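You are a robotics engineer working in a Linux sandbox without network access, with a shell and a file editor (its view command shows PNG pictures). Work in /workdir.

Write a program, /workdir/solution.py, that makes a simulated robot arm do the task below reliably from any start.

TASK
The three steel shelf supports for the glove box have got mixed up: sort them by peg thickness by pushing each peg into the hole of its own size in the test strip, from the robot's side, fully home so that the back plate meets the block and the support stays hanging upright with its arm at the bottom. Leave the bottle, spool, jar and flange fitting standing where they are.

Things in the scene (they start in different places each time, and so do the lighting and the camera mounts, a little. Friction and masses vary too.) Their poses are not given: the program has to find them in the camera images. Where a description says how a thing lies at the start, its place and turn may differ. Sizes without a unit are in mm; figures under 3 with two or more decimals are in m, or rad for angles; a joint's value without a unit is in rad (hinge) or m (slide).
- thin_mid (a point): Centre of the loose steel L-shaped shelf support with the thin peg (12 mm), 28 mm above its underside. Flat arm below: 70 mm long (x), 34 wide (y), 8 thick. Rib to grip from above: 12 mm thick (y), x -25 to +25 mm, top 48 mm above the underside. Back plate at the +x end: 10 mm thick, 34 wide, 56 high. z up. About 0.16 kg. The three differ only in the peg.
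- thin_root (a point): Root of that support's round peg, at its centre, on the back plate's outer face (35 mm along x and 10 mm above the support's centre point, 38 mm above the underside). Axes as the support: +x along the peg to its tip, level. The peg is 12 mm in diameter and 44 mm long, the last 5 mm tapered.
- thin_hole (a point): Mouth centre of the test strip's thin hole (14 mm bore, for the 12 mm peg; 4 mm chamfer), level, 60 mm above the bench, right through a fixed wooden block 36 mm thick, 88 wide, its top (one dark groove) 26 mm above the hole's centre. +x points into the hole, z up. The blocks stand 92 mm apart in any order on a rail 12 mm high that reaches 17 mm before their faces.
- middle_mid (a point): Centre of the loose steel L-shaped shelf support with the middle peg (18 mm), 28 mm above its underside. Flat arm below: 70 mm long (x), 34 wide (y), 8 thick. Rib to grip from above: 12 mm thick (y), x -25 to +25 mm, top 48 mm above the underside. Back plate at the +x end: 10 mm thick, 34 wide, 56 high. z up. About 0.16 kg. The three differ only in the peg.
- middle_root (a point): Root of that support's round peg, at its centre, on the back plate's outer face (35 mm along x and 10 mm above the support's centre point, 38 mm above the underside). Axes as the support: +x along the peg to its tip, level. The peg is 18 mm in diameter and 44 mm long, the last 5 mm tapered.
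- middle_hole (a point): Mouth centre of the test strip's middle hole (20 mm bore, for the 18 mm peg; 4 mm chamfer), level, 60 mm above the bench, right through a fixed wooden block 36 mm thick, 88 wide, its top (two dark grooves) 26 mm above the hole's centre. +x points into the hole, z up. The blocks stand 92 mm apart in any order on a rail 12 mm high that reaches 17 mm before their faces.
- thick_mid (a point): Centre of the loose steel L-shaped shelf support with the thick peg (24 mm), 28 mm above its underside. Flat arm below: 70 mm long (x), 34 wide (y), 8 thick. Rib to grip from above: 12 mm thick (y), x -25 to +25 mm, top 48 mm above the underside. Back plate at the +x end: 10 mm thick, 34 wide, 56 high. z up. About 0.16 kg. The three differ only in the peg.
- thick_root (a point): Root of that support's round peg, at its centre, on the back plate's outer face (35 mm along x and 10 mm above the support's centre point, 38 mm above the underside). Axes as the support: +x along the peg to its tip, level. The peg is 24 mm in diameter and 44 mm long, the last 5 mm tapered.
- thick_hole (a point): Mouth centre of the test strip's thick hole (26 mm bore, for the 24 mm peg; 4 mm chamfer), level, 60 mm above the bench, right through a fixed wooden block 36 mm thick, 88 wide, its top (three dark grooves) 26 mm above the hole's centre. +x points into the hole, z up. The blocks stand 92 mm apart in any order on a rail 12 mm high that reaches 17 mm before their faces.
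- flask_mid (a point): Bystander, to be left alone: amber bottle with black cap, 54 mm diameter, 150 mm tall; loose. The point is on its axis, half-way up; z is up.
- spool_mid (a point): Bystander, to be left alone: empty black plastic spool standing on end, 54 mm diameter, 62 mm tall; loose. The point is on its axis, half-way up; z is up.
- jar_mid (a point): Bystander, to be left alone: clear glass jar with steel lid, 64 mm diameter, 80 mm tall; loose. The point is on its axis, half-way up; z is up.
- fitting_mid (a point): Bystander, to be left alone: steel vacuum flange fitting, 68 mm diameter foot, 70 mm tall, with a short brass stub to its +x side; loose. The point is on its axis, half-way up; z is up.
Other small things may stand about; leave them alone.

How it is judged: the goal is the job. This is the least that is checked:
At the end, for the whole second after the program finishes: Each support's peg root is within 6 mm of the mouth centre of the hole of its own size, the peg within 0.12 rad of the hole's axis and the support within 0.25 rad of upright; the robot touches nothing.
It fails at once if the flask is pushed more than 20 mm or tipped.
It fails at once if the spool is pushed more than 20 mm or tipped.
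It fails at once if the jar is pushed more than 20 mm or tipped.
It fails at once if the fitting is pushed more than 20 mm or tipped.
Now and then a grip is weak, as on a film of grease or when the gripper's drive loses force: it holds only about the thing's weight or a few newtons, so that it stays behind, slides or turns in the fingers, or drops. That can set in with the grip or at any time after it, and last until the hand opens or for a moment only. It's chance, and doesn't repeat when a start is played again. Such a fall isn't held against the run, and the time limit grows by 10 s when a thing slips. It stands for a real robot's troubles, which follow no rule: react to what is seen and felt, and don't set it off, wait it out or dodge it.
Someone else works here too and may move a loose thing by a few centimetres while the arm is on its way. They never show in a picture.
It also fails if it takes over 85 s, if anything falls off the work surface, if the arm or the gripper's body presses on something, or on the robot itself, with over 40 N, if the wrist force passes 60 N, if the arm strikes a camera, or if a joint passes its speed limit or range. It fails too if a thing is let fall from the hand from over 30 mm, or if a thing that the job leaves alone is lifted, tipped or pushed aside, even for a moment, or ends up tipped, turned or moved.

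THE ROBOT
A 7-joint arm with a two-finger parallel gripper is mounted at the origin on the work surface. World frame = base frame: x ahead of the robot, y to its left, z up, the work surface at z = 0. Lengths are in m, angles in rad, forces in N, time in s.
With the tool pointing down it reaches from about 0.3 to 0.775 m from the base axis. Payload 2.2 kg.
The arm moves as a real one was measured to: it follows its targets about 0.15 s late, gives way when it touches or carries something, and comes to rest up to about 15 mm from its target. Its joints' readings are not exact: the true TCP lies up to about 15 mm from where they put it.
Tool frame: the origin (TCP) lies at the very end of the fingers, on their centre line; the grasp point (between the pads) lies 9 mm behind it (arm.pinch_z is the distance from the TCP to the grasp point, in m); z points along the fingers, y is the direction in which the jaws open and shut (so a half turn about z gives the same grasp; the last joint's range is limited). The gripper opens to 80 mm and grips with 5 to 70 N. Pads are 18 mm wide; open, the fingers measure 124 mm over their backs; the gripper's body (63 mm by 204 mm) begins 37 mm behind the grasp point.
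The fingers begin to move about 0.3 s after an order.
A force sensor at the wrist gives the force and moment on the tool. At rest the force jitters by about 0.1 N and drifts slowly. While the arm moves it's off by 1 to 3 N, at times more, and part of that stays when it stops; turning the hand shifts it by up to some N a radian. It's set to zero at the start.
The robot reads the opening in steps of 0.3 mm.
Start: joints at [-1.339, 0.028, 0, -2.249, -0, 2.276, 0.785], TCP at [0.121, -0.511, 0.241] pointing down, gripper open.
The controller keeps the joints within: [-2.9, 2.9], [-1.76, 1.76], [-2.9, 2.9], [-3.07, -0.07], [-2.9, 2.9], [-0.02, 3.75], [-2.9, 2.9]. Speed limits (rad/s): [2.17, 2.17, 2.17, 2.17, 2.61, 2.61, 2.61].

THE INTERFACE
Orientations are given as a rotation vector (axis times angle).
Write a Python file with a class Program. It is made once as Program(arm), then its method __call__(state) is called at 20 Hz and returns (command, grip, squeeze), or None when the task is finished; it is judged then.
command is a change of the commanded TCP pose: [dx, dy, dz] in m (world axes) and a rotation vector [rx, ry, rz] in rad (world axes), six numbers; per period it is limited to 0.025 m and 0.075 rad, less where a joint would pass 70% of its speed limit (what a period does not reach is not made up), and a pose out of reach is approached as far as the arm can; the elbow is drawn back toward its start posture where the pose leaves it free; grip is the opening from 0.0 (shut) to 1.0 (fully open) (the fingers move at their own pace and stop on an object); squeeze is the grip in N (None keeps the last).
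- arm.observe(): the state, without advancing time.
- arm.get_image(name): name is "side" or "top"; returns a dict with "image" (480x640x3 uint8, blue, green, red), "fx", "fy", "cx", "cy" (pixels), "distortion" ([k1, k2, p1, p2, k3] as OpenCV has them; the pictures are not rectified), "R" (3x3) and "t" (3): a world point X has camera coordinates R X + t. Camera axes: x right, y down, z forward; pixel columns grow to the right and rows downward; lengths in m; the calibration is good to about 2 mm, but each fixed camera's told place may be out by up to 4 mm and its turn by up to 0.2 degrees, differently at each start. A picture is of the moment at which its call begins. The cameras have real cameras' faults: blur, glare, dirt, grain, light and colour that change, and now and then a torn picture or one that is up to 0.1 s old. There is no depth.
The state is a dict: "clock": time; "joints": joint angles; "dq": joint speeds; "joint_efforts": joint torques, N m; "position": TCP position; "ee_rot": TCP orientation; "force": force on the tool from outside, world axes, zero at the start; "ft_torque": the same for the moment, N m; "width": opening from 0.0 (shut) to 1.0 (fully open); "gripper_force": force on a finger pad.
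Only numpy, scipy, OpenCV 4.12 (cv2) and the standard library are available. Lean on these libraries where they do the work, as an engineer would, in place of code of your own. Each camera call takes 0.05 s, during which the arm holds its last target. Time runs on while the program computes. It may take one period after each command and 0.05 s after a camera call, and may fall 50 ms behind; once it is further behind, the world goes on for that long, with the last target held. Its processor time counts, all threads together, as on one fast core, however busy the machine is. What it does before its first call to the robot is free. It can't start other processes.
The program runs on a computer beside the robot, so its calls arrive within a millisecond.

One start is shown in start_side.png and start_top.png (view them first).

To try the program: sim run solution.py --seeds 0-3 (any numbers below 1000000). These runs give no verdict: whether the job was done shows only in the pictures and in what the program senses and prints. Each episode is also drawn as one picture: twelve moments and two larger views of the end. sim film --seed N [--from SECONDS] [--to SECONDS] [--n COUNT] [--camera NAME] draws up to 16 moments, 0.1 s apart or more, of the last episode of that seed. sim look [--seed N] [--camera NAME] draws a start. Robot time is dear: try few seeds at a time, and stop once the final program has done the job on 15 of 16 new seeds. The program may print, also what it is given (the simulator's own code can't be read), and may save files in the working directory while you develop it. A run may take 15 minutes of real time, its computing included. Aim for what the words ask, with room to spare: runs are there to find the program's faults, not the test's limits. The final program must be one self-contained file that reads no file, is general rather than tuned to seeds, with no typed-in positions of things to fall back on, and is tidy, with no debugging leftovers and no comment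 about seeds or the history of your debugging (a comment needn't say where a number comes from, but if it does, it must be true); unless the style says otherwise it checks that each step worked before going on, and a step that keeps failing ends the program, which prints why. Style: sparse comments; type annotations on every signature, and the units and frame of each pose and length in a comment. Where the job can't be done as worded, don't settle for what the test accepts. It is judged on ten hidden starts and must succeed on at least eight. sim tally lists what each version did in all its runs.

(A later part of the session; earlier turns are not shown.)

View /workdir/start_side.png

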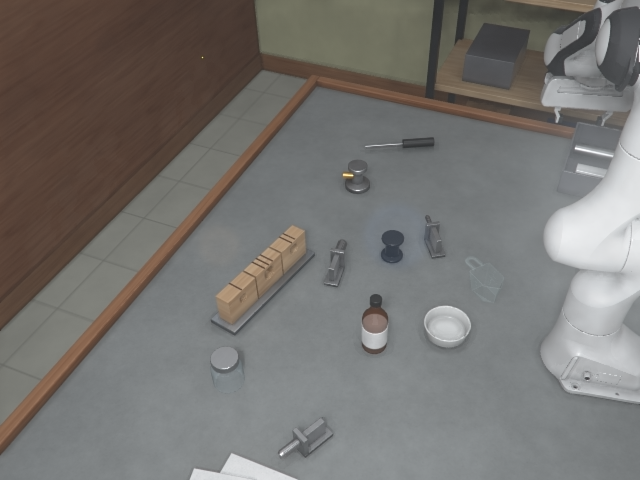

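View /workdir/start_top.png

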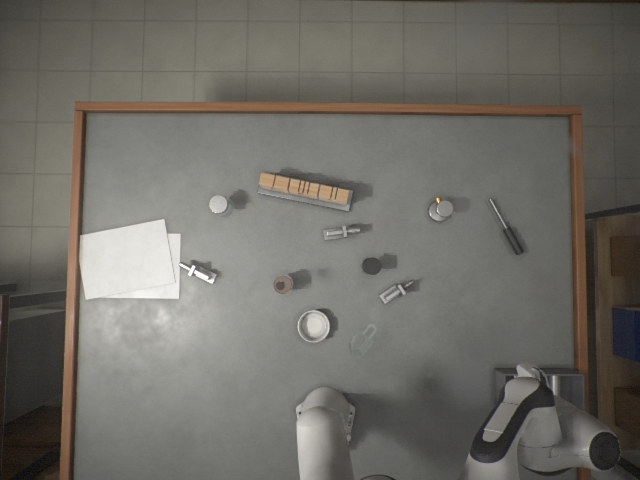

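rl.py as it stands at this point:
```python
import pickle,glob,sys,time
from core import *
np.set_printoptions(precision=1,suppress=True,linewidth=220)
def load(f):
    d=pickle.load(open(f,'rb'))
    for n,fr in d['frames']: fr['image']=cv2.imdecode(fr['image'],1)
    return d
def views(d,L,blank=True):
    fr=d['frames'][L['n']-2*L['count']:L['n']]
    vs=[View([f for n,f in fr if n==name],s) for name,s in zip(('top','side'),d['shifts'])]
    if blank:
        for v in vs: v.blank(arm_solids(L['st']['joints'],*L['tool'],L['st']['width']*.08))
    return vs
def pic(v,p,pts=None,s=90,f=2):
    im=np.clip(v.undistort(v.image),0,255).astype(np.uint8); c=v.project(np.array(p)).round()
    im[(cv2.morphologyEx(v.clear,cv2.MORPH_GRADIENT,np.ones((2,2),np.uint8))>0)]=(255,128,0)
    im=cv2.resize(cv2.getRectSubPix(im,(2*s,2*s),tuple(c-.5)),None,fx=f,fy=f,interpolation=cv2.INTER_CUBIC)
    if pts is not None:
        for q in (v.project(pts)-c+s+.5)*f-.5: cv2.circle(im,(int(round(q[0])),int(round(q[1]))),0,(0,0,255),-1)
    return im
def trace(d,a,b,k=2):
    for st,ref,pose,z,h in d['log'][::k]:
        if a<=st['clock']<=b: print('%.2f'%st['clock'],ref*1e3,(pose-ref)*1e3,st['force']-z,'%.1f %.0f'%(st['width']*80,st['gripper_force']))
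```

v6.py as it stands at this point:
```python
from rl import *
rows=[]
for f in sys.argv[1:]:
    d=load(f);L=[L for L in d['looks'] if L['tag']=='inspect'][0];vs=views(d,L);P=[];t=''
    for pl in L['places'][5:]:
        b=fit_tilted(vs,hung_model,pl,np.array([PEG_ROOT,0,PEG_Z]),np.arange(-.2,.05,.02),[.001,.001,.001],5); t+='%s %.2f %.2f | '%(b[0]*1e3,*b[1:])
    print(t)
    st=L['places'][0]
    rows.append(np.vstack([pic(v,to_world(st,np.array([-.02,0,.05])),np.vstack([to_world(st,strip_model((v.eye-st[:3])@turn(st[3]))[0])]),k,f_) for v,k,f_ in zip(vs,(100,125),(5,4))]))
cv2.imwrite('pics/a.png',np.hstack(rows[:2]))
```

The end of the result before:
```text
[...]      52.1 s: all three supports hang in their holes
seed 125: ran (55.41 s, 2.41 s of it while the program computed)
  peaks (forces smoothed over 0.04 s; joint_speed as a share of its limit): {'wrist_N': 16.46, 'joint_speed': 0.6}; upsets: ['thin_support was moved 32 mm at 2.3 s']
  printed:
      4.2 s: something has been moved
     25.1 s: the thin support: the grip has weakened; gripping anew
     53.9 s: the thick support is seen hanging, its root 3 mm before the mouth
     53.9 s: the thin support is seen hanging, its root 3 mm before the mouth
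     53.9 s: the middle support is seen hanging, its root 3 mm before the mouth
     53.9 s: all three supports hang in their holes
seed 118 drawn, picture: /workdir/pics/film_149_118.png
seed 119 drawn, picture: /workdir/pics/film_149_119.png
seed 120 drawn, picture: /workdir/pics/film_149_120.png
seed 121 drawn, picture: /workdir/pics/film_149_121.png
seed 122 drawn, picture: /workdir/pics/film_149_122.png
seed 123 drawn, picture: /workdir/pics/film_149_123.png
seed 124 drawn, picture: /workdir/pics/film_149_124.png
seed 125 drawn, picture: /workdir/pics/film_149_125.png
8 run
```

```bash
cd /workdir && sim film --seed 120 --from 30 --to 45 --n 16 --camera side; cp $(ls -t pics/part* | head -1) pics/b.png; mv runs/*.pkl old/; sim run dev.py --seeds 119,120,124 | grep -v drawn
```

View /workdir/pics/b.png

View /workdir/pics/film_149_119.png

```text
picture: /workdir/pics/part_2_120.png
seed 119: stopped at 85.00 s: out of time (85.0 s, 8.3 s of it while the program computed)
  peaks (forces smoothed over 0.04 s; joint_speed as a share of its limit): {'wrist_N': 22.8, 'joint_speed': 0.46}; upsets: ['thin_support was moved 27 mm at 2.7 s']
  printed:
      0.2 s: strip [ 587.5  -28.4    0.  -142.9] holes (0, 1, 2) margin 2.9 0:[ 496.5 -204.5    0.  5991.4] 2:[ 524.   125.     0.  1942.6] 1:[ 444.   398.5    0.  1479.9]
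      0.2 s: pick 0 gap 21 grip [ 7. 29.  0.  0.] twist 0.00
      3.8 s: the thin support: it cannot be made out where it stood
      5.5 s:   sides [(0, 0.17), (1, 0.14), (-1, 0.15)]
      5.5 s:   found [ 637.5 -144.     0.  4592.4] 0.17 was 0.31; hung 31.0 0.04
      8.6 s:   sides [(0, 0.52), (1, 0.15), (-1, 0.14)]
      8.6 s:   found [ 467.5 -212.     0.  5981.4] 0.52 was 0.31; hung 28.0 0.09
      8.6 s: pick 0 gap 22 grip [ 7. 29.  0.  0.] twist 0.00
     16.7 s:   gripped [ 8.  29.3 -1.8  0. ] w 11.4 F 59
     18.7 s:   held 0.18 level 0.29 7.6 best 0.29 [ 9.  0. -3.] 0.00
     21.0 s:   insert 0.006 -0.18
     23.6 s:   reached 45.6 off [ 0.2  0.6 -0.4] give [-0.  -0.2  1.7] F [-14.2   1.4   4.5]
     25.1 s: the thin support is home
     25.1 s: pick 1 gap 19 grip [ 7. 29.  0.  0.] twist 0.00
     27.7 s: something has been moved
     31.6 s:   gripped [ 7.7 29.9 -1.7  0. ] w 11.4 F 60
     35.0 s:   held 0.21 level 0.22 2.8 best 0.21 [ 3.   0.  -1.5] 0.00
     37.0 s:   insert 0.01 0.0
     38.5 s:   reached -0.8 off [-0.  -0.2 -2.1] give [-0.  -0.1  0.6] F [-12.8   1.3   3. ]
     39.4 s: the middle support: the peg missed the hole; gripping anew
     41.7 s:   gripped [ 8.2 29.6 -4.2  0. ] w 11.4 F 60
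     42.6 s:   held 0.23 level 0.24 2.8 best 0.23 [ 4.5  0.  -4.5] 0.00
     44.0 s:   insert 0.01 0.0
     45.5 s:   reached 1.3 off [-0.1 -0.9  1.3] give [-0.1 -0.4  2.5] F [-12.2   1.3   4.8]
     46.5 s:   held 0.26 level 0.27 2.8 best 0.26 [ 3.  0. -3.] 0.00
     47.4 s:   insert 0.01 0.0
     48.9 s:   reached 1.3 off [-0.1 -0.7 -2.8] give [-0.  -0.   1.2] F [-12.    1.8   3.6]
     49.9 s:   held 0.25 level 0.26 3.4 best 0.25 [ 4.5  0.  -3. ] 0.00
     49.9 s: the peg is too thick for that hole; taking it for the thick support
     52.0 s:   held 0.24 level 0.24 2.2 best 0.24 [ 3.  0. -3.] 0.00
     54.0 s:   insert 0.006 0.18
     56.5 s:   reached 42.8 off [-0.2 -1.7  0.2] give [-0.  -0.   1.9] F [-13.6   1.7   5.5]
     58.0 s: the thick support is home
     58.0 s: pick 1 gap 18 grip [-7. 29.  0.  0.] twist 0.00
     63.9 s:   gripped [-7.8 28.5  5.9  0. ] w 11.4 F 59
     64.0 s: the middle support: the grip has weakened; gripping anew
     65.6 s:   gripped [-8.2 28.3 10.9  0. ] w 11.4 F 60
     69.0 s:   held 0.13 level 0.16 4.0 best 0.16 [3. 0. 3.] 0.00
     71.0 s:   insert 0.01 0.0
     73.5 s:   reached 42.4 off [ 0.  -0.7 -1.9] give [-0.  -0.3  0.5] F [-13.1   1.3   4.8]
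     75.0 s: the middle support is home
     76.8 s:   the thin support score 0.32 was 0.31
     76.8 s: the thin support is seen hanging, its root 2 mm before the mouth
     76.8 s:   the middle support score 0.35 was 0.29
     76.8 s: the middle support is seen hanging, its root 2 mm before the mouth
     76.8 s:   the thick support score 0.21 was 0.28
     76.8 s: the thick support does not look home
     77.7 s:   sides [(0, 0.2), (1, 0.17), (-1, 0.18)]
     77.7 s:   found [ 553.    63.6    0.  6122.3] 0.20 was 0.28; hung 12.0 0.21
     80.9 s:   sides [(0, 0.2), (1, 0.16), (-1, 0.16)]
     80.9 s:   found [ 555.    65.     0.  6152.3] 0.20 was 0.28; hung 14.0 0.24
     80.9 s: pick 2 gap 19 grip [ 7. 29.  0.  0.] twist 0.00
    /workdir/runs/r27020954.pkl weak [] [ 5.5  5.   0.6 -5.   0.1  3.3  0.1  1.   6. ] dq [26.  28.4 32.7 28.8 12.6 21.  46.2]
seed 120: ran (54.13 s, 3.42 s of it while the program computed)
  peaks (forces smoothed over 0.04 s; joint_speed as a share of its limit): {'wrist_N': 16.43, 'joint_speed': 0.64}
  printed:
      0.2 s: strip [620.9 -33.    0.   64.4] holes (2, 0, 1) margin 4.1 0:[ 548.   260.     0.  4460.6] 1:[ 428.  -395.5    0.  3021.6] 2:[ 445.5   77.     0.  2386.2]
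      0.2 s: pick 0 gap 18 grip [  -7.    29.  -260.  3141.6] twist -0.30
      8.8 s:   gripped [  -9.1   28.3 -261.2 3141.6] w 11.4 F 60
     12.2 s:   held 0.23 level 0.23 0.4 best 0.23 [3. 0. 0.] 0.10
     14.1 s:   insert 0.01 0.0
     16.6 s:   reached 45.0 off [-0.  -0.3  0.7] give [ 0.  -0.3  1.9] F [-13.7  -1.4   5.1]
     18.1 s: the thin support is home
     18.1 s: pick 1 gap 19 grip [   7.    29.     0.  3141.6] twist 0.00
     25.5 s:   gripped [   5.4   29.7   -8.8 3141.6] w 11.4 F 60
     30.2 s:   held 0.23 level 0.23 2.8 best 0.21 [1.5 0.  1.5] 0.00
     32.2 s:   insert 0.01 0.0
     34.5 s:   reached 42.8 off [-0.   0.7 -0.1] give [-0.   0.3  2.1] F [-15.1  -0.6   5.8]
     36.0 s: the middle support is home
     36.0 s: pick 2 gap 19 grip [ 7. 29.  0.  0.] twist 0.00
     41.1 s:   gripped [ 5.3 27.6  0.2  0. ] w 11.4 F 60
     45.0 s:   held 0.26 level 0.26 2.2 best 0.24 [1.5 0.  0. ] 0.00
     46.8 s:   insert 0.01 0.0
     49.0 s:   reached 42.6 off [ 0.  -0.   0.7] give [ 0.  -0.5  2.2] F [-14.6  -1.5   5.4]
     50.5 s: the thick support is home
     52.1 s:   the thin support score 0.39 was 0.41
     52.1 s: the thin support is seen hanging, its root 4 mm before the mouth
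     52.1 s:   the middle support score 0.35 was 0.37
     52.1 s: the middle support is seen hanging, its root 3 mm before the mouth
     52.1 s:   the thick support score 0.33 was 0.36
     52.1 s: the thick support is seen hanging, its root 4 mm before the mouth
     52.1 s: all three supports hang in their holes
    /workdir/runs/r26934828.pkl weak [] [ 4.5  7.7  3.   1.3 -0.6  0.8 -0.   0.3 -1.9] dq [38.1 42.8 14.7 42.4 21.  23.2 64.4]
seed 124: ran (54.04 s, 3.74 s of it while the program computed)
  peaks (forces smoothed over 0.04 s; joint_speed as a share of its limit): {'wrist_N': 16.31, 'joint_speed': 0.65}
  printed:
      0.2 s: strip [667.   51.9   0.   98.8] holes (1, 2, 0) margin 3.7 0:[ 539.5  201.5    0.  4914.2] 2:[ 518.     2.     0.  3181.6] 1:[ 370.5 -374.     0.  1057.2]
      0.2 s: pick 0 gap 16 grip [  -7.   29. -130.    0.] twist -0.15
      8.9 s:   gripped [  -7.2   30.6 -130.5    0. ] w 11.4 F 60
     12.2 s:   held 0.27 level 0.27 0.4 best 0.26 [ 1.5  0.  -3. ] 0.00
     14.2 s:   insert 0.01 0.0
     17.2 s:   reached 44.1 off [ 0.2 -2.4  0. ] give [-0.7  7.2  1.9] F [-15.1   3.3   4.3]
     18.6 s: the thin support is home
     18.6 s: pick 1 gap 25 grip [ 7. 29.  0.  0.] twist 0.00
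     25.0 s:   gripped [ 7.6 29.3 -8.1  0. ] w 11.4 F 60
     28.2 s:   held 0.38 level 0.38 -1.4 best 0.37 [-1.5  0.  -3. ] 0.00
     29.7 s:   insert 0.01 0.0
     32.4 s:   reached 45.8 off [ 0.1 -1.5  1.3] give [-0.6  6.4  3.1] F [-14.6   3.2   4.2]
     33.9 s: the middle support is home
     33.9 s: pick 2 gap 17 grip [  -7.    29.     0.  3141.6] twist 0.00
     39.1 s:   gripped [  -8.5   28.7    1.5 3141.6] w 11.4 F 60
     43.7 s:   held 0.24 level 0.24 1.0 best 0.23 [ 1.5  0.  -3. ] 0.00
     45.6 s:   insert 0.01 0.0
     48.1 s:   reached 44.2 off [ 0.1 -1.4  0.8] give [-0.4  4.3  1.9] F [-15.    2.7   4.3]
     49.6 s: the thick support is home
     52.0 s:   the thin support score 0.40 was 0.41
     52.0 s: the thin support is seen hanging, its root 5 mm before the mouth
     52.0 s:   the thick support score 0.47 was 0.38
     52.0 s: the thick support is seen hanging, its root 3 mm before the mouth
     52.0 s:   the middle support score 0.38 was 0.35
     52.0 s: the middle support is seen hanging, its root 3 mm before the mouth
     52.0 s: all three supports hang in their holes
    /workdir/runs/r26940792.pkl weak [] [ 2.8  6.7  3.8 -3.4 -0.2 -0.1 -0.2  1.9  1.6] dq [63.6 54.7 61.8 54.2 53.2 21.  64.9]
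3 run
```

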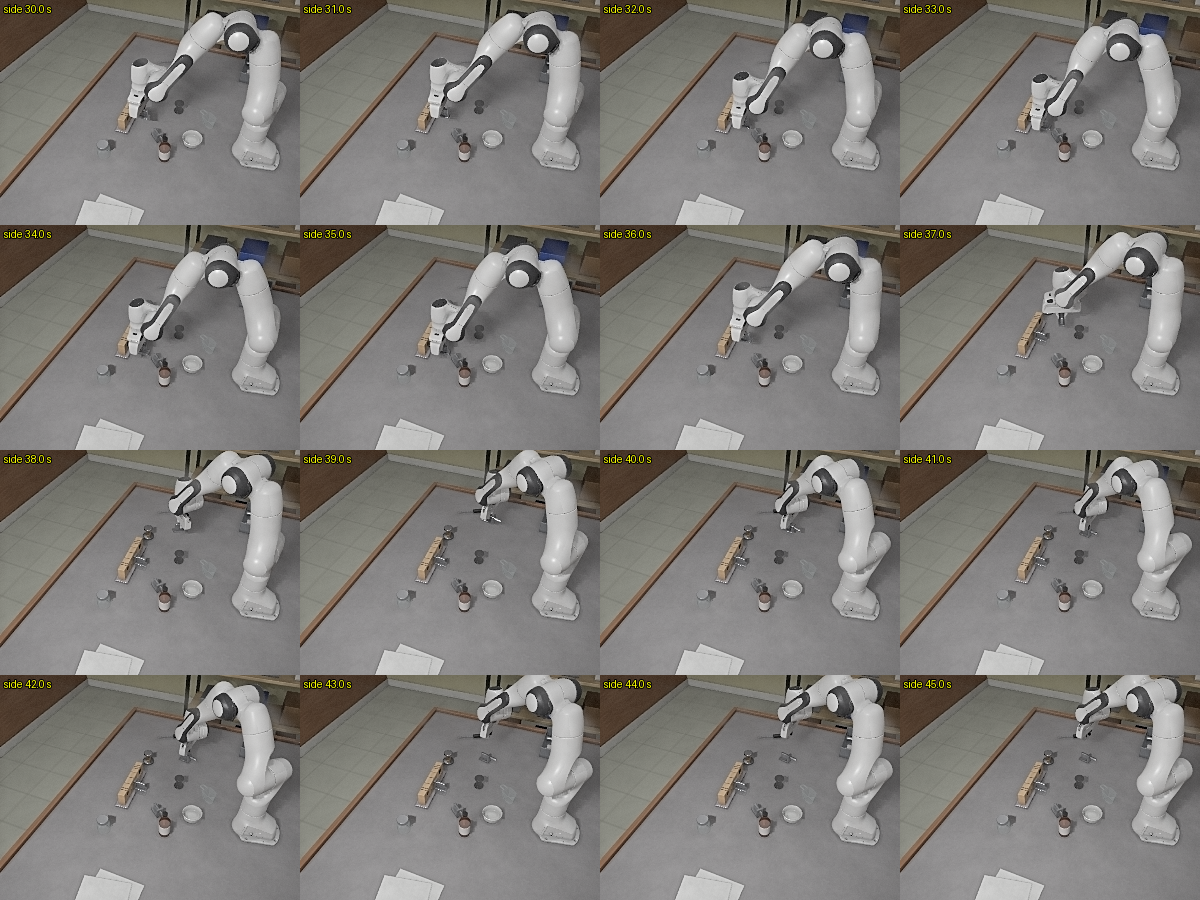

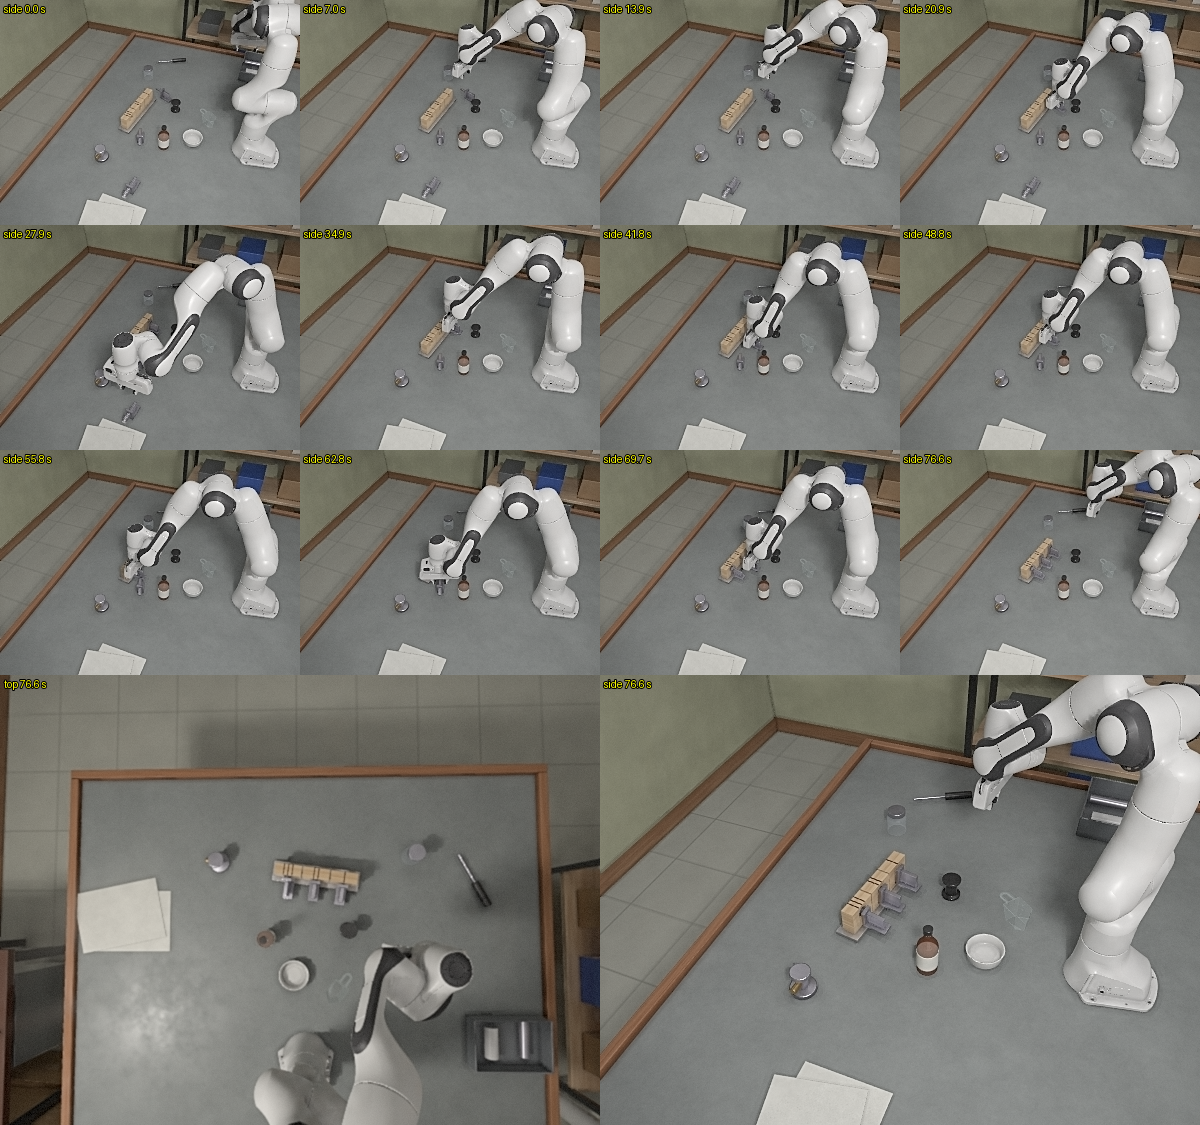

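```bash
cd /workdir && python3 -c "
from rl import *
d=load('runs/r27020954.pkl')
for st,ref,pose,z,h in d['log']:
    if np.linalg.norm(st['force'])>17.5 : print('%.2f'%st['clock'],ref*1e3,(pose-ref)*1e3,st['force'],h)
trace(d,56.4,58,2);print();trace(d,61.5,67.5,3)
LL=[L for L in d['looks'] if L['st']['clock']>58][:5]
st=LL[0]['places'][0]
for L in d['looks'][2:7]: print(L['st']['clock'],np.array(L['places'])[1:,[0,1,3]].ravel()*1e3)
cv2.imwrite('pics/a.png',np.hstack([np.vstack([pic(v,to_world(st,np.array([-.04,0.08,.04])),None,78,3) for v in views(d,L)]) for L in LL[:4]]))
"
```

View /workdir/pics/a.png

```text
66.22 [ 529.6  117.2  115.3 1952.4    6.2] [  4.2   1.1 -54.7 -12.7   3.1] [  0.7   5.5 -22.4] True
66.28 [ 529.6  117.2  122.3 1952.4    6.2] [  1.5   4.1 -56.7 -13.4  -2. ] [ -1.5   8.5 -22.4] True
66.33 [ 529.6  117.2  127.9 1952.4    6.2] [ -0.5   7.9 -57.2 -10.9  -5.7] [ -2.6   9.1 -17. ] True
56.42 [ 592.7   62.8   53.2 -142.9   -4.2] [-20.1   1.2  -1.6  17.5  13. ] [-12.2   1.7   5.2] 11.4 60
56.52 [ 573.6   63.9   51.8 -142.9   -4.2] [-1.   0.1  0.  16.4 19.6] [-14.6   1.7   5.6] 11.4 60
56.62 [ 573.6   63.9   51.8 -142.9   -4.2] [-1.1  0.2  0.1 15.1 22.9] [-14.    2.6   4.9] 11.4 60
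56.72 [ 573.6   63.9   51.8 -142.9   -4.2] [-1.5  0.2 -0.  15.1 22.2] [-5.6  0.7  5.7] 11.4 60
56.82 [ 573.6   63.9   51.8 -142.9   -4.2] [-1.5  0.2 -0.  15.1 21.8] [-5.8  0.5  6.2] 11.4 60
56.92 [ 573.6   63.9   51.8 -142.9   -4.2] [-0.8  0.1  0.1 14.9 18.9] [-0.3  0.1  1.4] 17.8 0
57.02 [ 572.4   64.    52.6 -142.9   -4.2] [ 0.7 -0.1 -0.6 14.7 17.1] [-0.2  0.   1.3] 21.6 0
57.12 [ 570.2   64.4   59.  -142.9   -4.2] [ 3.2 -0.5 -6.9 14.7 16. ] [-0.5  0.   1.2] 21.9 0
57.22 [ 567.9   64.7   71.7 -142.9   -4.2] [  5.6  -0.8 -19.6  14.7  14.2] [0.1 0.2 1.1] 21.9 0
57.32 [ 565.6   65.    90.6 -142.9   -4.2] [  6.9  -1.2 -37.3  14.7  14. ] [ 0.2  0.  -0.3] 21.9 0
57.42 [ 565.6   65.   112.4 -142.9   -4.2] [  8.5  -0.9 -50.9  15.    3.3] [-0.   0.1 -1. ] 21.9 0
57.52 [ 565.6   65.   134.3 -142.9   -4.2] [  9.4  -0.4 -55.8  15.7  -2.1] [-0.1 -0.2  0.1] 21.9 0
57.62 [ 565.6   65.   154.6 -142.9   -4.2] [  9.8  -0.  -51.7  16.3  -2.5] [-0.7  0.2  1.1] 21.9 0
57.72 [ 565.6   65.   168.6 -142.9   -4.2] [  8.6  -0.  -39.5  15.1  -1.5] [0.5 0.3 1.2] 21.9 0
57.82 [ 565.6   65.   176.4 -142.9   -4.2] [  6.7  -0.1 -23.7  11.9  -3.2] [-0.6 -0.1  2. ] 21.9 0
57.92 [ 565.6   65.   178.  -142.9   -4.2] [ 5.3 -0.  -8.   8.2 -8.5] [-0.3 -0.   2.4] 21.9 0

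61.77 [ 526.9  117.6   99.4 1947.6    0. ] [ 1.2  0.6 -0.5 14.3 -0.1] [0.3 0.1 0.8] 43.9 0
61.92 [ 526.9  117.6   94.2 1947.8    0. ] [ 1.3  0.2  4.7 13.8  0.6] [ 0.3 -0.   0.8] 43.9 0
62.08 [ 526.9  117.6   83.7 1948.2    0. ] [ 1.3 -0.3 15.  13.4  2.8] [ 0.3 -0.1  1. ] 43.9 0
62.23 [ 527.   117.6   69.7 1948.7    0. ] [ 1.7 -0.1 24.8 10.6  4.3] [0.5 0.3 1.1] 43.9 0
62.38 [ 527.   117.5   55.7 1949.2    0. ] [ 0.5 -0.  25.1  6.1  2.8] [ 0.7 -0.1  0.8] 43.9 0
62.52 [ 527.   117.5   42.2 1949.7    0. ] [-1.6 -0.3 20.7  2.4  0.4] [-0.  -0.1  0.6] 43.9 0
62.67 [ 527.1  117.5   33.5 1950.     0. ] [-2.  -0.3 14.1  0.  -1. ] [0.  0.1 0.5] 43.9 0
62.83 [ 527.1  117.5   30.  1950.1    0. ] [-0.9 -0.   5.9 -0.7 -1.3] [ 0.3  0.6 -0.2] 43.9 0
62.98 [ 527.1  117.5   30.  1950.1    0. ] [ 0.3  0.2 -0.7 -0.3 -0.8] [0.2 0.4 0.3] 43.9 0
63.12 [ 527.1  117.5   30.  1950.1    0. ] [ 1.2  0.3 -1.8  0.2  0.4] [-0.1 -0.   0.7] 43.9 0
63.27 [ 527.1  117.5   30.  1950.1    0. ] [ 1.7  0.3 -1.5  0.6  1.7] [0.2 0.1 0.6] 43.9 0
63.42 [ 527.1  117.5   30.  1950.1    0. ] [ 1.7  0.1 -1.5  1.   2.7] [0.3 0.  0.7] 42.0 0
63.58 [ 527.1  117.5   30.  1950.1    0. ] [ 1.7  0.  -1.6  1.4  3.7] [ 0.2 -0.1  0.6] 28.3 0
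63.73 [ 527.1  117.5   30.  1950.1    0. ] [ 1.8 -0.1 -1.6  1.7  4.7] [0.3 0.  0.6] 13.7 0
63.88 [ 527.1  117.5   30.  1950.1    0. ] [ 1.9 -0.1 -1.5  2.   5.7] [0.4 0.  0.4] 11.4 59
64.03 [ 529.   117.4   25.5 1952.4    6.2] [ 0.  -0.   3.   0.1  0.3] [-0.  -0.2  0.3] 11.8 10
64.17 [ 529.6  117.2   28.4 1952.4    6.2] [0.  0.  0.  0.9 2.7] [-0.5  0.   3.1] 11.8 10
64.33 [ 529.6  117.2   28.4 1952.4    6.2] [0.1 0.  0.  2.  4.6] [-0.5 -0.1  3.5] 11.8 10
64.47 [ 529.6  117.2   28.4 1952.4    6.2] [0.1 0.  0.  2.  4.6] [-0.5 -0.1  3.4] 11.8 10
64.62 [ 529.6  117.2   28.4 1952.4    6.2] [ 0.1 -0.4 -0.1  1.6  5.1] [ 0.2  0.  -0.7] 20.7 0
64.78 [ 529.6  117.2   28.5 1952.4    6.2] [ 0.1 -0.5 -0.2  1.7  5.6] [-0.   0.1 -0.6] 21.9 0
64.92 [ 529.6  117.2   28.5 1952.4    6.2] [ 0.1 -0.4 -0.2  1.8  5.6] [ 0.   0.  -0.7] 21.9 0
65.08 [ 529.6  117.2   28.5 1952.4    6.2] [ 0.1 -0.4 -0.2  1.5  5.5] [-0.   0.  -0.6] 21.9 0
65.22 [ 529.6  117.2   28.5 1952.4    6.2] [ 0.1 -0.4 -0.2  0.   4.9] [-0.   0.  -0.7] 21.9 0
65.38 [ 529.6  117.2   28.5 1952.4    6.2] [ 0.1 -0.4 -0.2 -0.9  4.6] [ 0.  -0.1 -0.8] 19.7 0
65.53 [ 529.6  117.2   28.5 1952.4    6.2] [ 0.1 -0.3 -0.2 -1.6  4.6] [-0.1 -0.2 -0.3] 11.4 60
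65.67 [ 529.6  117.2   29.9 1952.4    6.2] [ 0.1 -0.3 -1.6 -2.2  4.7] [-0.3 -0.1  0.2] 11.4 60
65.83 [ 529.6  117.2   42.5 1952.4    6.2] [  0.1  -0.3 -14.2  -3.6   4.3] [-0.3 -0.2  0.1] 11.4 60
65.97 [ 529.6  117.2   67.7 1952.4    6.2] [  0.8  -0.2 -38.   -7.4   3.1] [ 0.1  0.  -3.3] 11.4 60
66.12 [ 529.6  117.2   97.1 1952.4    6.2] [  3.8  -0.1 -53.4  -8.7   5.2] [-0.3  0.5 -4.5] 11.4 60
66.28 [ 529.6  117.2  122.3 1952.4    6.2] [  1.5   4.1 -56.7 -13.4  -2. ] [ -1.1   8.6 -23.1] 11.4 60
66.42 [ 529.6  117.2  134.9 1952.4    6.2] [  0.6  12.7 -45.6  -6.6  -5.6] [-2.   3.6 -5. ] 11.4 60
66.58 [ 529.6  117.2  136.3 1952.4    6.2] [  7.    4.7  -9.2 -16.8   5.4] [ 0.7 -0.3  0.1] 11.4 60
66.72 [ 528.7  114.2  136.3 1904.8    6.4] [ 3.2  0.8  2.4 29.6  8.3] [-0.4 -0.3 -1. ] 11.4 60
66.88 [ 526.5  106.6  136.3 1785.8    7. ] [ -0.    6.7  -1.5 145.4   5.2] [-0.6  0.7 -2.8] 11.4 60
67.03 [ 523.1   95.   136.3 1603.2    7.8] [  4.   13.   -1.8 262.1   1.5] [ 0.   0.6 -2.5] 11.4 60
67.17 [ 519.7   82.9  136.3 1412.7    8.6] [  7.7  14.6  -3.1 308.3  -0.3] [ 0.2  0.3 -2.5] 11.4 60
67.33 [ 516.2   70.7  136.3 1222.3    9.5] [  9.5  13.8  -4.5 318.6   0.1] [-0.1  0.8 -2.7] 11.4 60
67.47 [ 512.7   58.6  136.3 1031.8   10.3] [ 10.   13.8  -4.3 321.    1.3] [-0.3  0.4 -3.5] 11.4 60
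8.5833 [ 417.5 -136.     0.   395.   133.     0.   654.5  301.5    0.   670.  -353.5    0.   637.5 -144.  4592.4  524.   125.2 1947.6  444.   398.5 1482.4]
13.0083 [ 417.5 -136.     0.   395.   133.     0.   654.5  301.5    0.   670.  -353.5    0.   467.5 -212.  5981.4  524.   125.2 1947.6  444.   398.5 1482.4]
14.2833 [ 417.5 -136.     0.   395.   133.     0.   654.5  301.5    0.   670.  -353.5    0.   467.5 -212.  5981.4  524.   125.2 1945.1  444.   398.5 1482.4]
18.7 [ 417.5 -136.     0.   395.   133.     0.   654.5  301.5    0.   670.  -353.5    0.   467.5 -212.  5981.4  524.   125.2 1945.1  444.   398.5 1482.4]
27.6833 [ 417.5 -136.     0.   395.   133.     0.   654.5  301.5    0.   670.  -353.5    0.   539.8 -114.5 -142.9  524.   125.2 1945.1  444.   398.5 1482.4]
```

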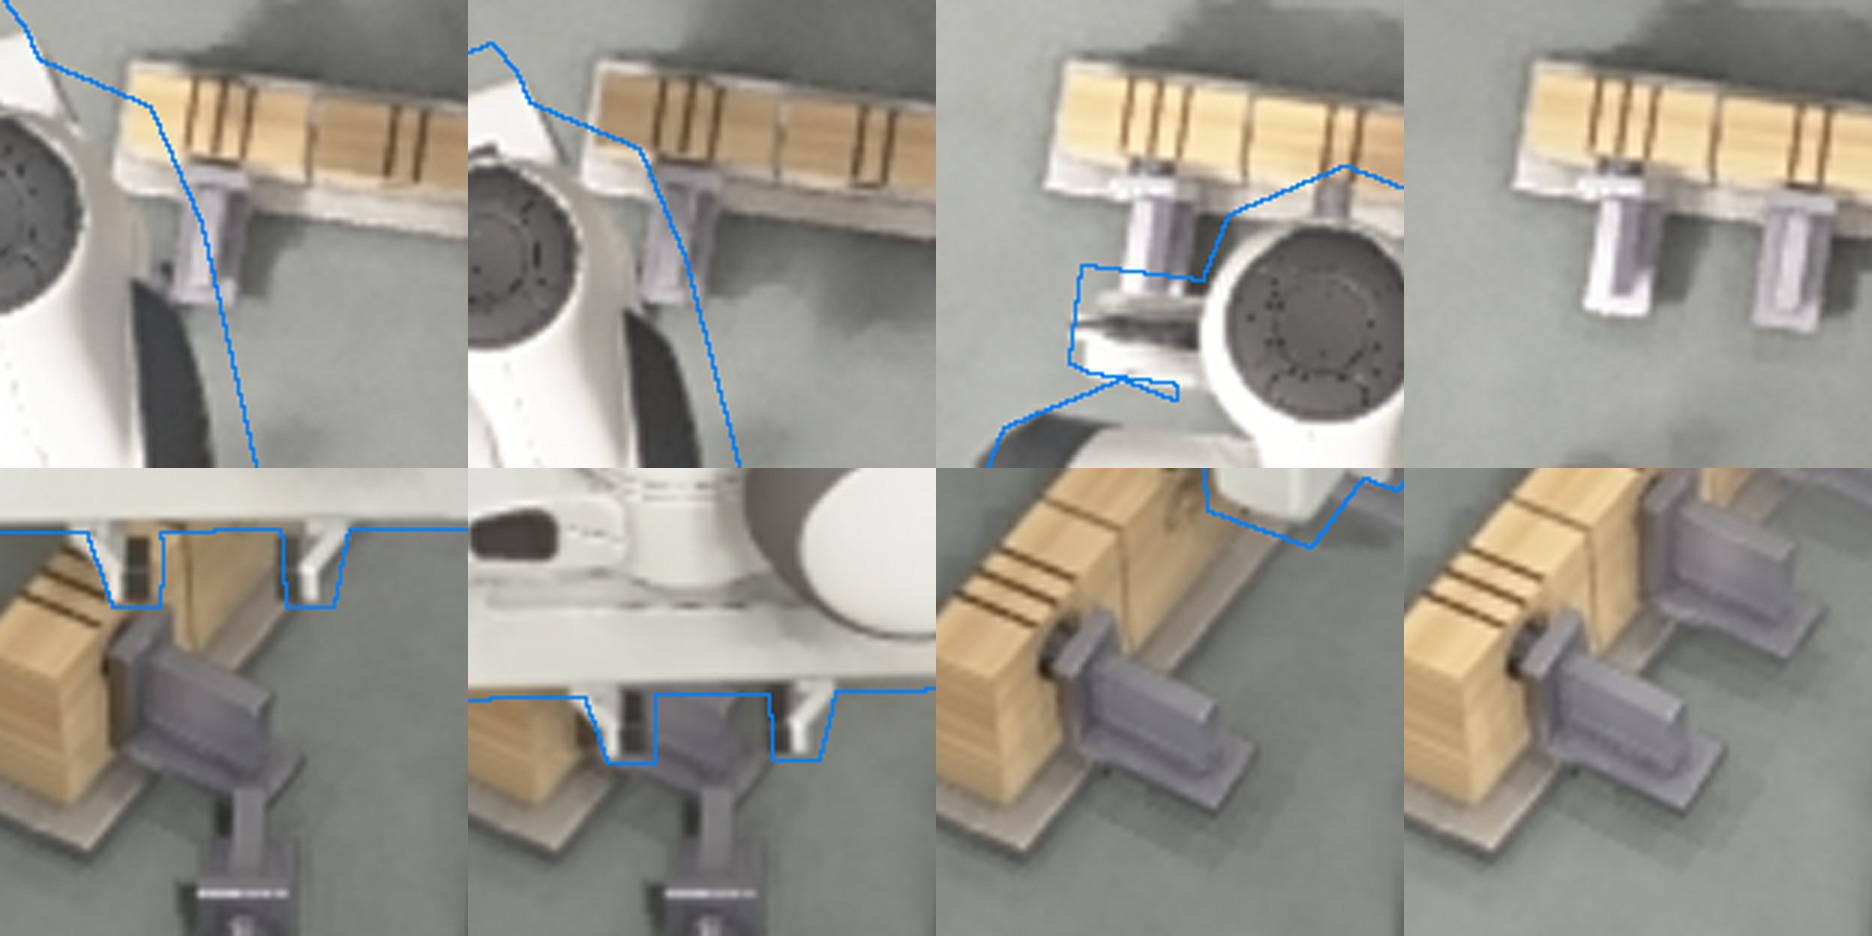

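```bash
cd /workdir && python3 v6.py runs/r26940792.pkl runs/r26934828.pkl; python3 -c "
from rl import *
d=load('runs/r26940792.pkl');trace(d,16.9,18.3,1)
L=d['looks'][-1]
for v in views(d,L):
  print([ '%s %.2f %.2f'%(b[0]*1e3,*b[1:]) for pl in L['places'][5:] for b in [fit_tilted([v],hung_model,shifted(pl,0,0,-.001),np.array([PEG_ROOT,0,PEG_Z]),[-.07],[.001,.001,0],6)]])
"
```

View /workdir/pics/a.png

```text
[-5.  1.  1.] -0.08 0.40 | [-3.  1.  1.] -0.10 0.48 | [-2.5  0.  -0.5] -0.10 0.38 | 
[-4.5  2.   4.5] -0.12 0.40 | [-4.   0.5  4. ] -0.12 0.35 | [-4.5  2.5  4.5] -0.08 0.37 | 
16.90 [ 644.4  146.6   53.3   98.8 -130.5] [-28.1 -11.2  -1.3   8.5  11.6] [-7.4  5.5  1.9] 11.4 60
16.95 [ 646.1  147.1   53.5   98.8 -130.5] [-29.8 -11.7  -1.5   8.   15.4] [-10.    4.6   3.7] 11.4 60
17.00 [ 647.4  147.5   53.7   98.8 -130.5] [-31.  -12.1  -1.6   7.4  19.1] [-11.3   4.4   3.4] 11.4 60
17.05 [ 648.1  147.9   53.9   98.8 -130.5] [-31.7 -12.4  -1.6   6.7  22.9] [-12.6   4.1   3.7] 11.4 60
17.10 [ 648.2  148.3   54.2   98.8 -130.5] [-31.8 -12.7  -1.8   6.   26.5] [-14.1   3.6   4.3] 11.4 60
17.15 [ 647.9  148.5   54.5   98.8 -130.5] [-31.5 -12.9  -1.9   5.3  29.7] [-15.1   3.3   4.3] 11.4 60
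17.20 [ 617.3  135.8   52.6   98.8 -130.5] [-1.  -0.1  0.   4.6 32.2] [-15.6   3.2   4. ] 11.4 60
17.25 [ 617.3  135.8   52.6   98.8 -130.5] [-1.  -0.1  0.1  3.9 33.6] [-16.    3.    3.3] 11.4 60
17.30 [ 617.3  135.8   52.6   98.8 -130.5] [-1.1 -0.   0.1  3.4 34.2] [-13.9   3.    3.2] 11.4 60
17.35 [ 617.3  135.8   52.6   98.8 -130.5] [-1.5 -0.6 -0.2  4.1 34.4] [-5.5  7.   4.5] 11.4 60
17.40 [ 617.3  135.8   52.6   98.8 -130.5] [-1.7 -1.  -0.1  8.3 30. ] [-1.1  8.6  2.5] 11.4 60
17.45 [ 617.3  135.8   52.6   98.8 -130.5] [-1.8 -1.3 -0.2 12.7 24.1] [-0.3  8.9  2.2] 11.4 60
17.50 [ 617.3  135.8   52.6   98.8 -130.5] [-1.8 -1.4 -0.4 15.7 19.8] [-0.4  8.7  2.4] 11.4 60
17.55 [ 617.3  135.8   52.6   98.8 -130.5] [-2.1 -2.8 -1.  14.7 19.8] [-2.3  3.4  2.3] 13.7 1
17.60 [ 617.3  135.8   52.6   98.8 -130.5] [-2.4 -5.4 -1.4 11.2 20.5] [-1.5  5.   3.3] 17.8 3
17.65 [ 617.3  135.8   52.6   98.8 -130.5] [-2.2 -7.  -1.1  8.7 20.3] [-1.5  5.5  2.5] 20.7 3
17.70 [ 616.2  135.7   53.5   98.8 -130.5] [-1.1 -7.4 -1.8  7.7 20.2] [-0.5  5.1  1.7] 21.6 3
17.75 [ 615.1  135.5   55.9   98.8 -130.5] [ 0.1 -7.3 -4.1  7.7 20.1] [0.2 4.2 1.3] 21.9 2
17.80 [ 613.9  135.4   59.8   98.8 -130.5] [ 1.3 -7.2 -8.   7.6 19.4] [-1.   3.7  1.2] 21.9 2
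17.85 [ 612.8  135.3   65.3   98.8 -130.5] [  2.4  -7.1 -13.4   7.6  17.6] [0.8 3.7 0.6] 21.9 2
17.90 [ 611.7  135.2   72.4   98.8 -130.5] [  3.   -7.2 -20.1   7.4  17.5] [1.7 3.8 0.3] 21.9 2
17.95 [ 610.5  135.1   81.    98.8 -130.5] [  3.6  -7.3 -27.6   6.7  17.1] [ 1.2  4.  -0.5] 21.9 2
18.00 [ 609.4  135.    91.1   98.8 -130.5] [  4.3  -7.2 -35.8   5.8  15.6] [ 1.   6.6 -3.6] 21.9 3
18.05 [ 609.4  135.   102.    98.8 -130.5] [  4.   -6.9 -43.7   5.8  12.9] [-1.   3.9 -2.3] 21.9 1
18.10 [ 609.4  135.   112.8   98.8 -130.5] [  4.   -7.3 -49.8   5.4   7.8] [-0.4  3.7 -3.8] 21.9 2
18.15 [ 609.4  135.   123.7   98.8 -130.5] [  4.1  -7.4 -53.8   5.2   3.6] [-0.9  2.  -0.7] 21.9 0
18.20 [ 609.4  135.   134.6   98.8 -130.5] [  4.8  -8.7 -54.9   3.5   0.3] [-0.7  0.7  0.2] 21.9 0
18.25 [ 609.4  135.   145.4   98.8 -130.5] [  5.7 -10.5 -53.5   1.1  -1.8] [0.1 0.7 1. ] 21.9 0
18.30 [ 609.4  135.   154.7   98.8 -130.5] [  6.4 -11.8 -49.2  -0.8  -2.8] [ 1.4 -0.9  0.7] 21.9 0
['[-4.5  1.5  0. ] -0.07 0.43', '[-2.5  1.5  0. ] -0.07 0.49', '[-2.5  7.   0. ] -0.07 0.45']
['[-5.5 -1.   0. ] -0.07 0.40', '[-2.5 -0.5  0. ] -0.07 0.45', '[-2.   0.5  0. ] -0.07 0.38']
```

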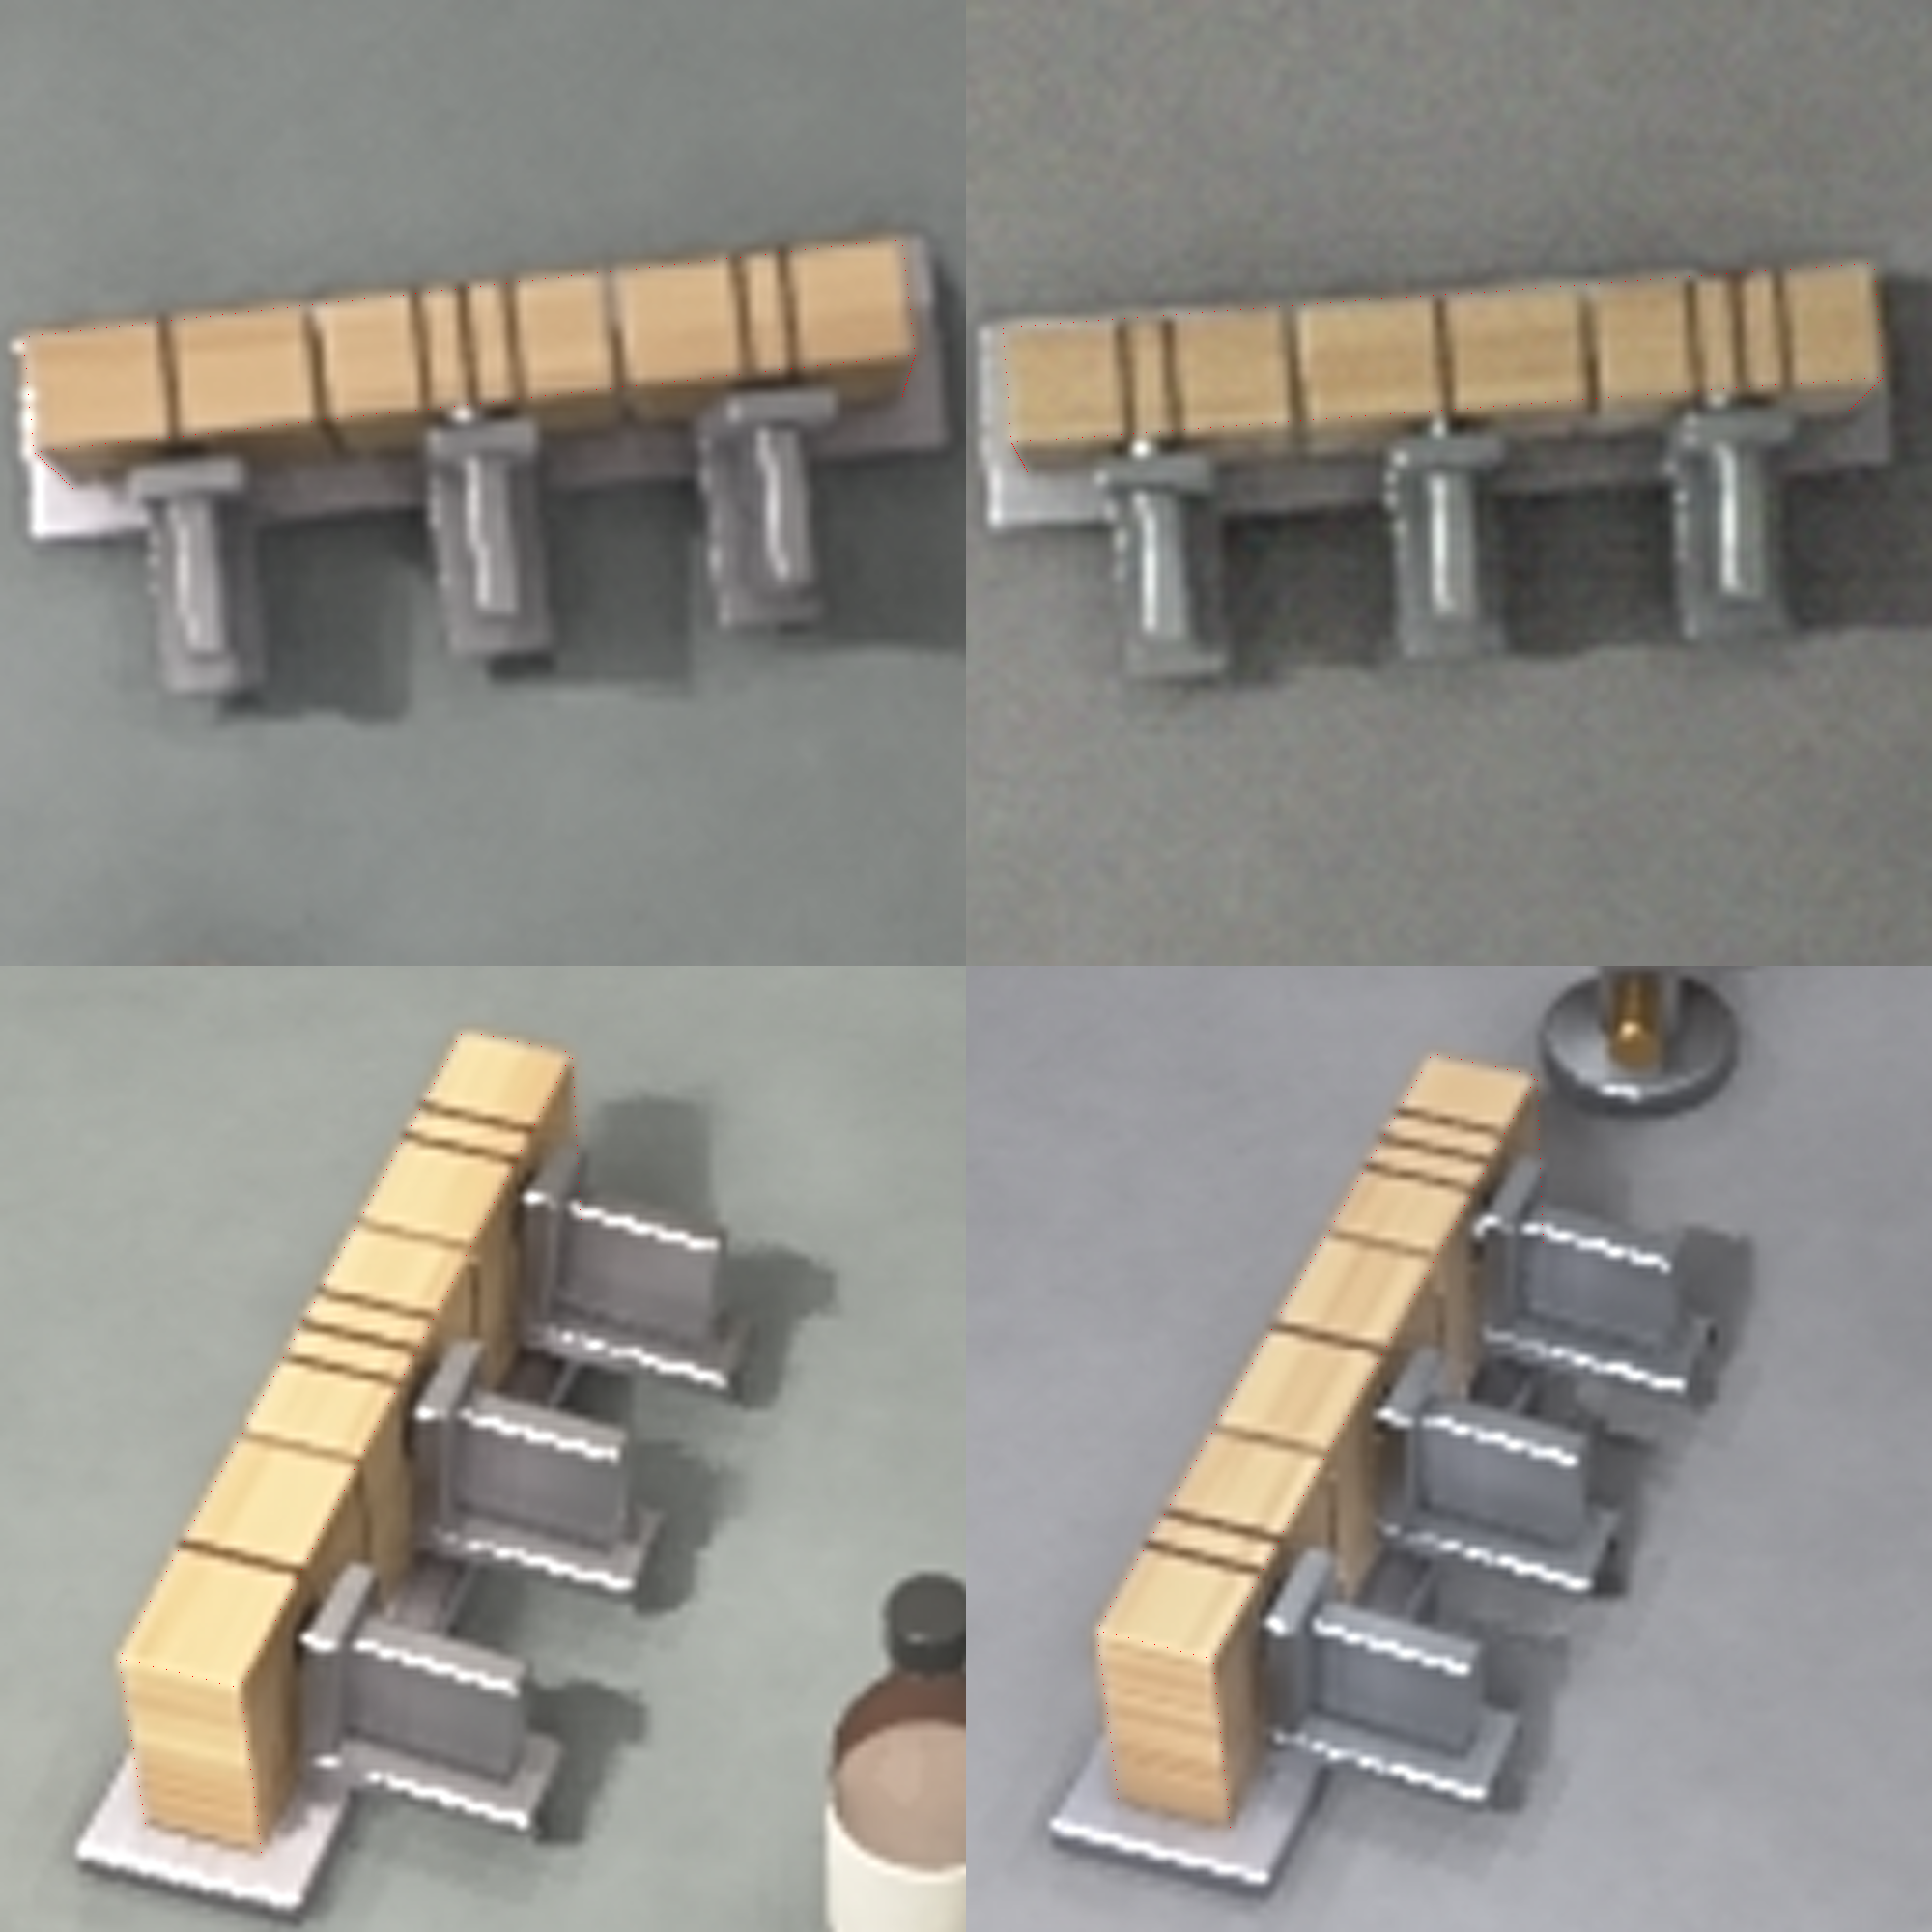

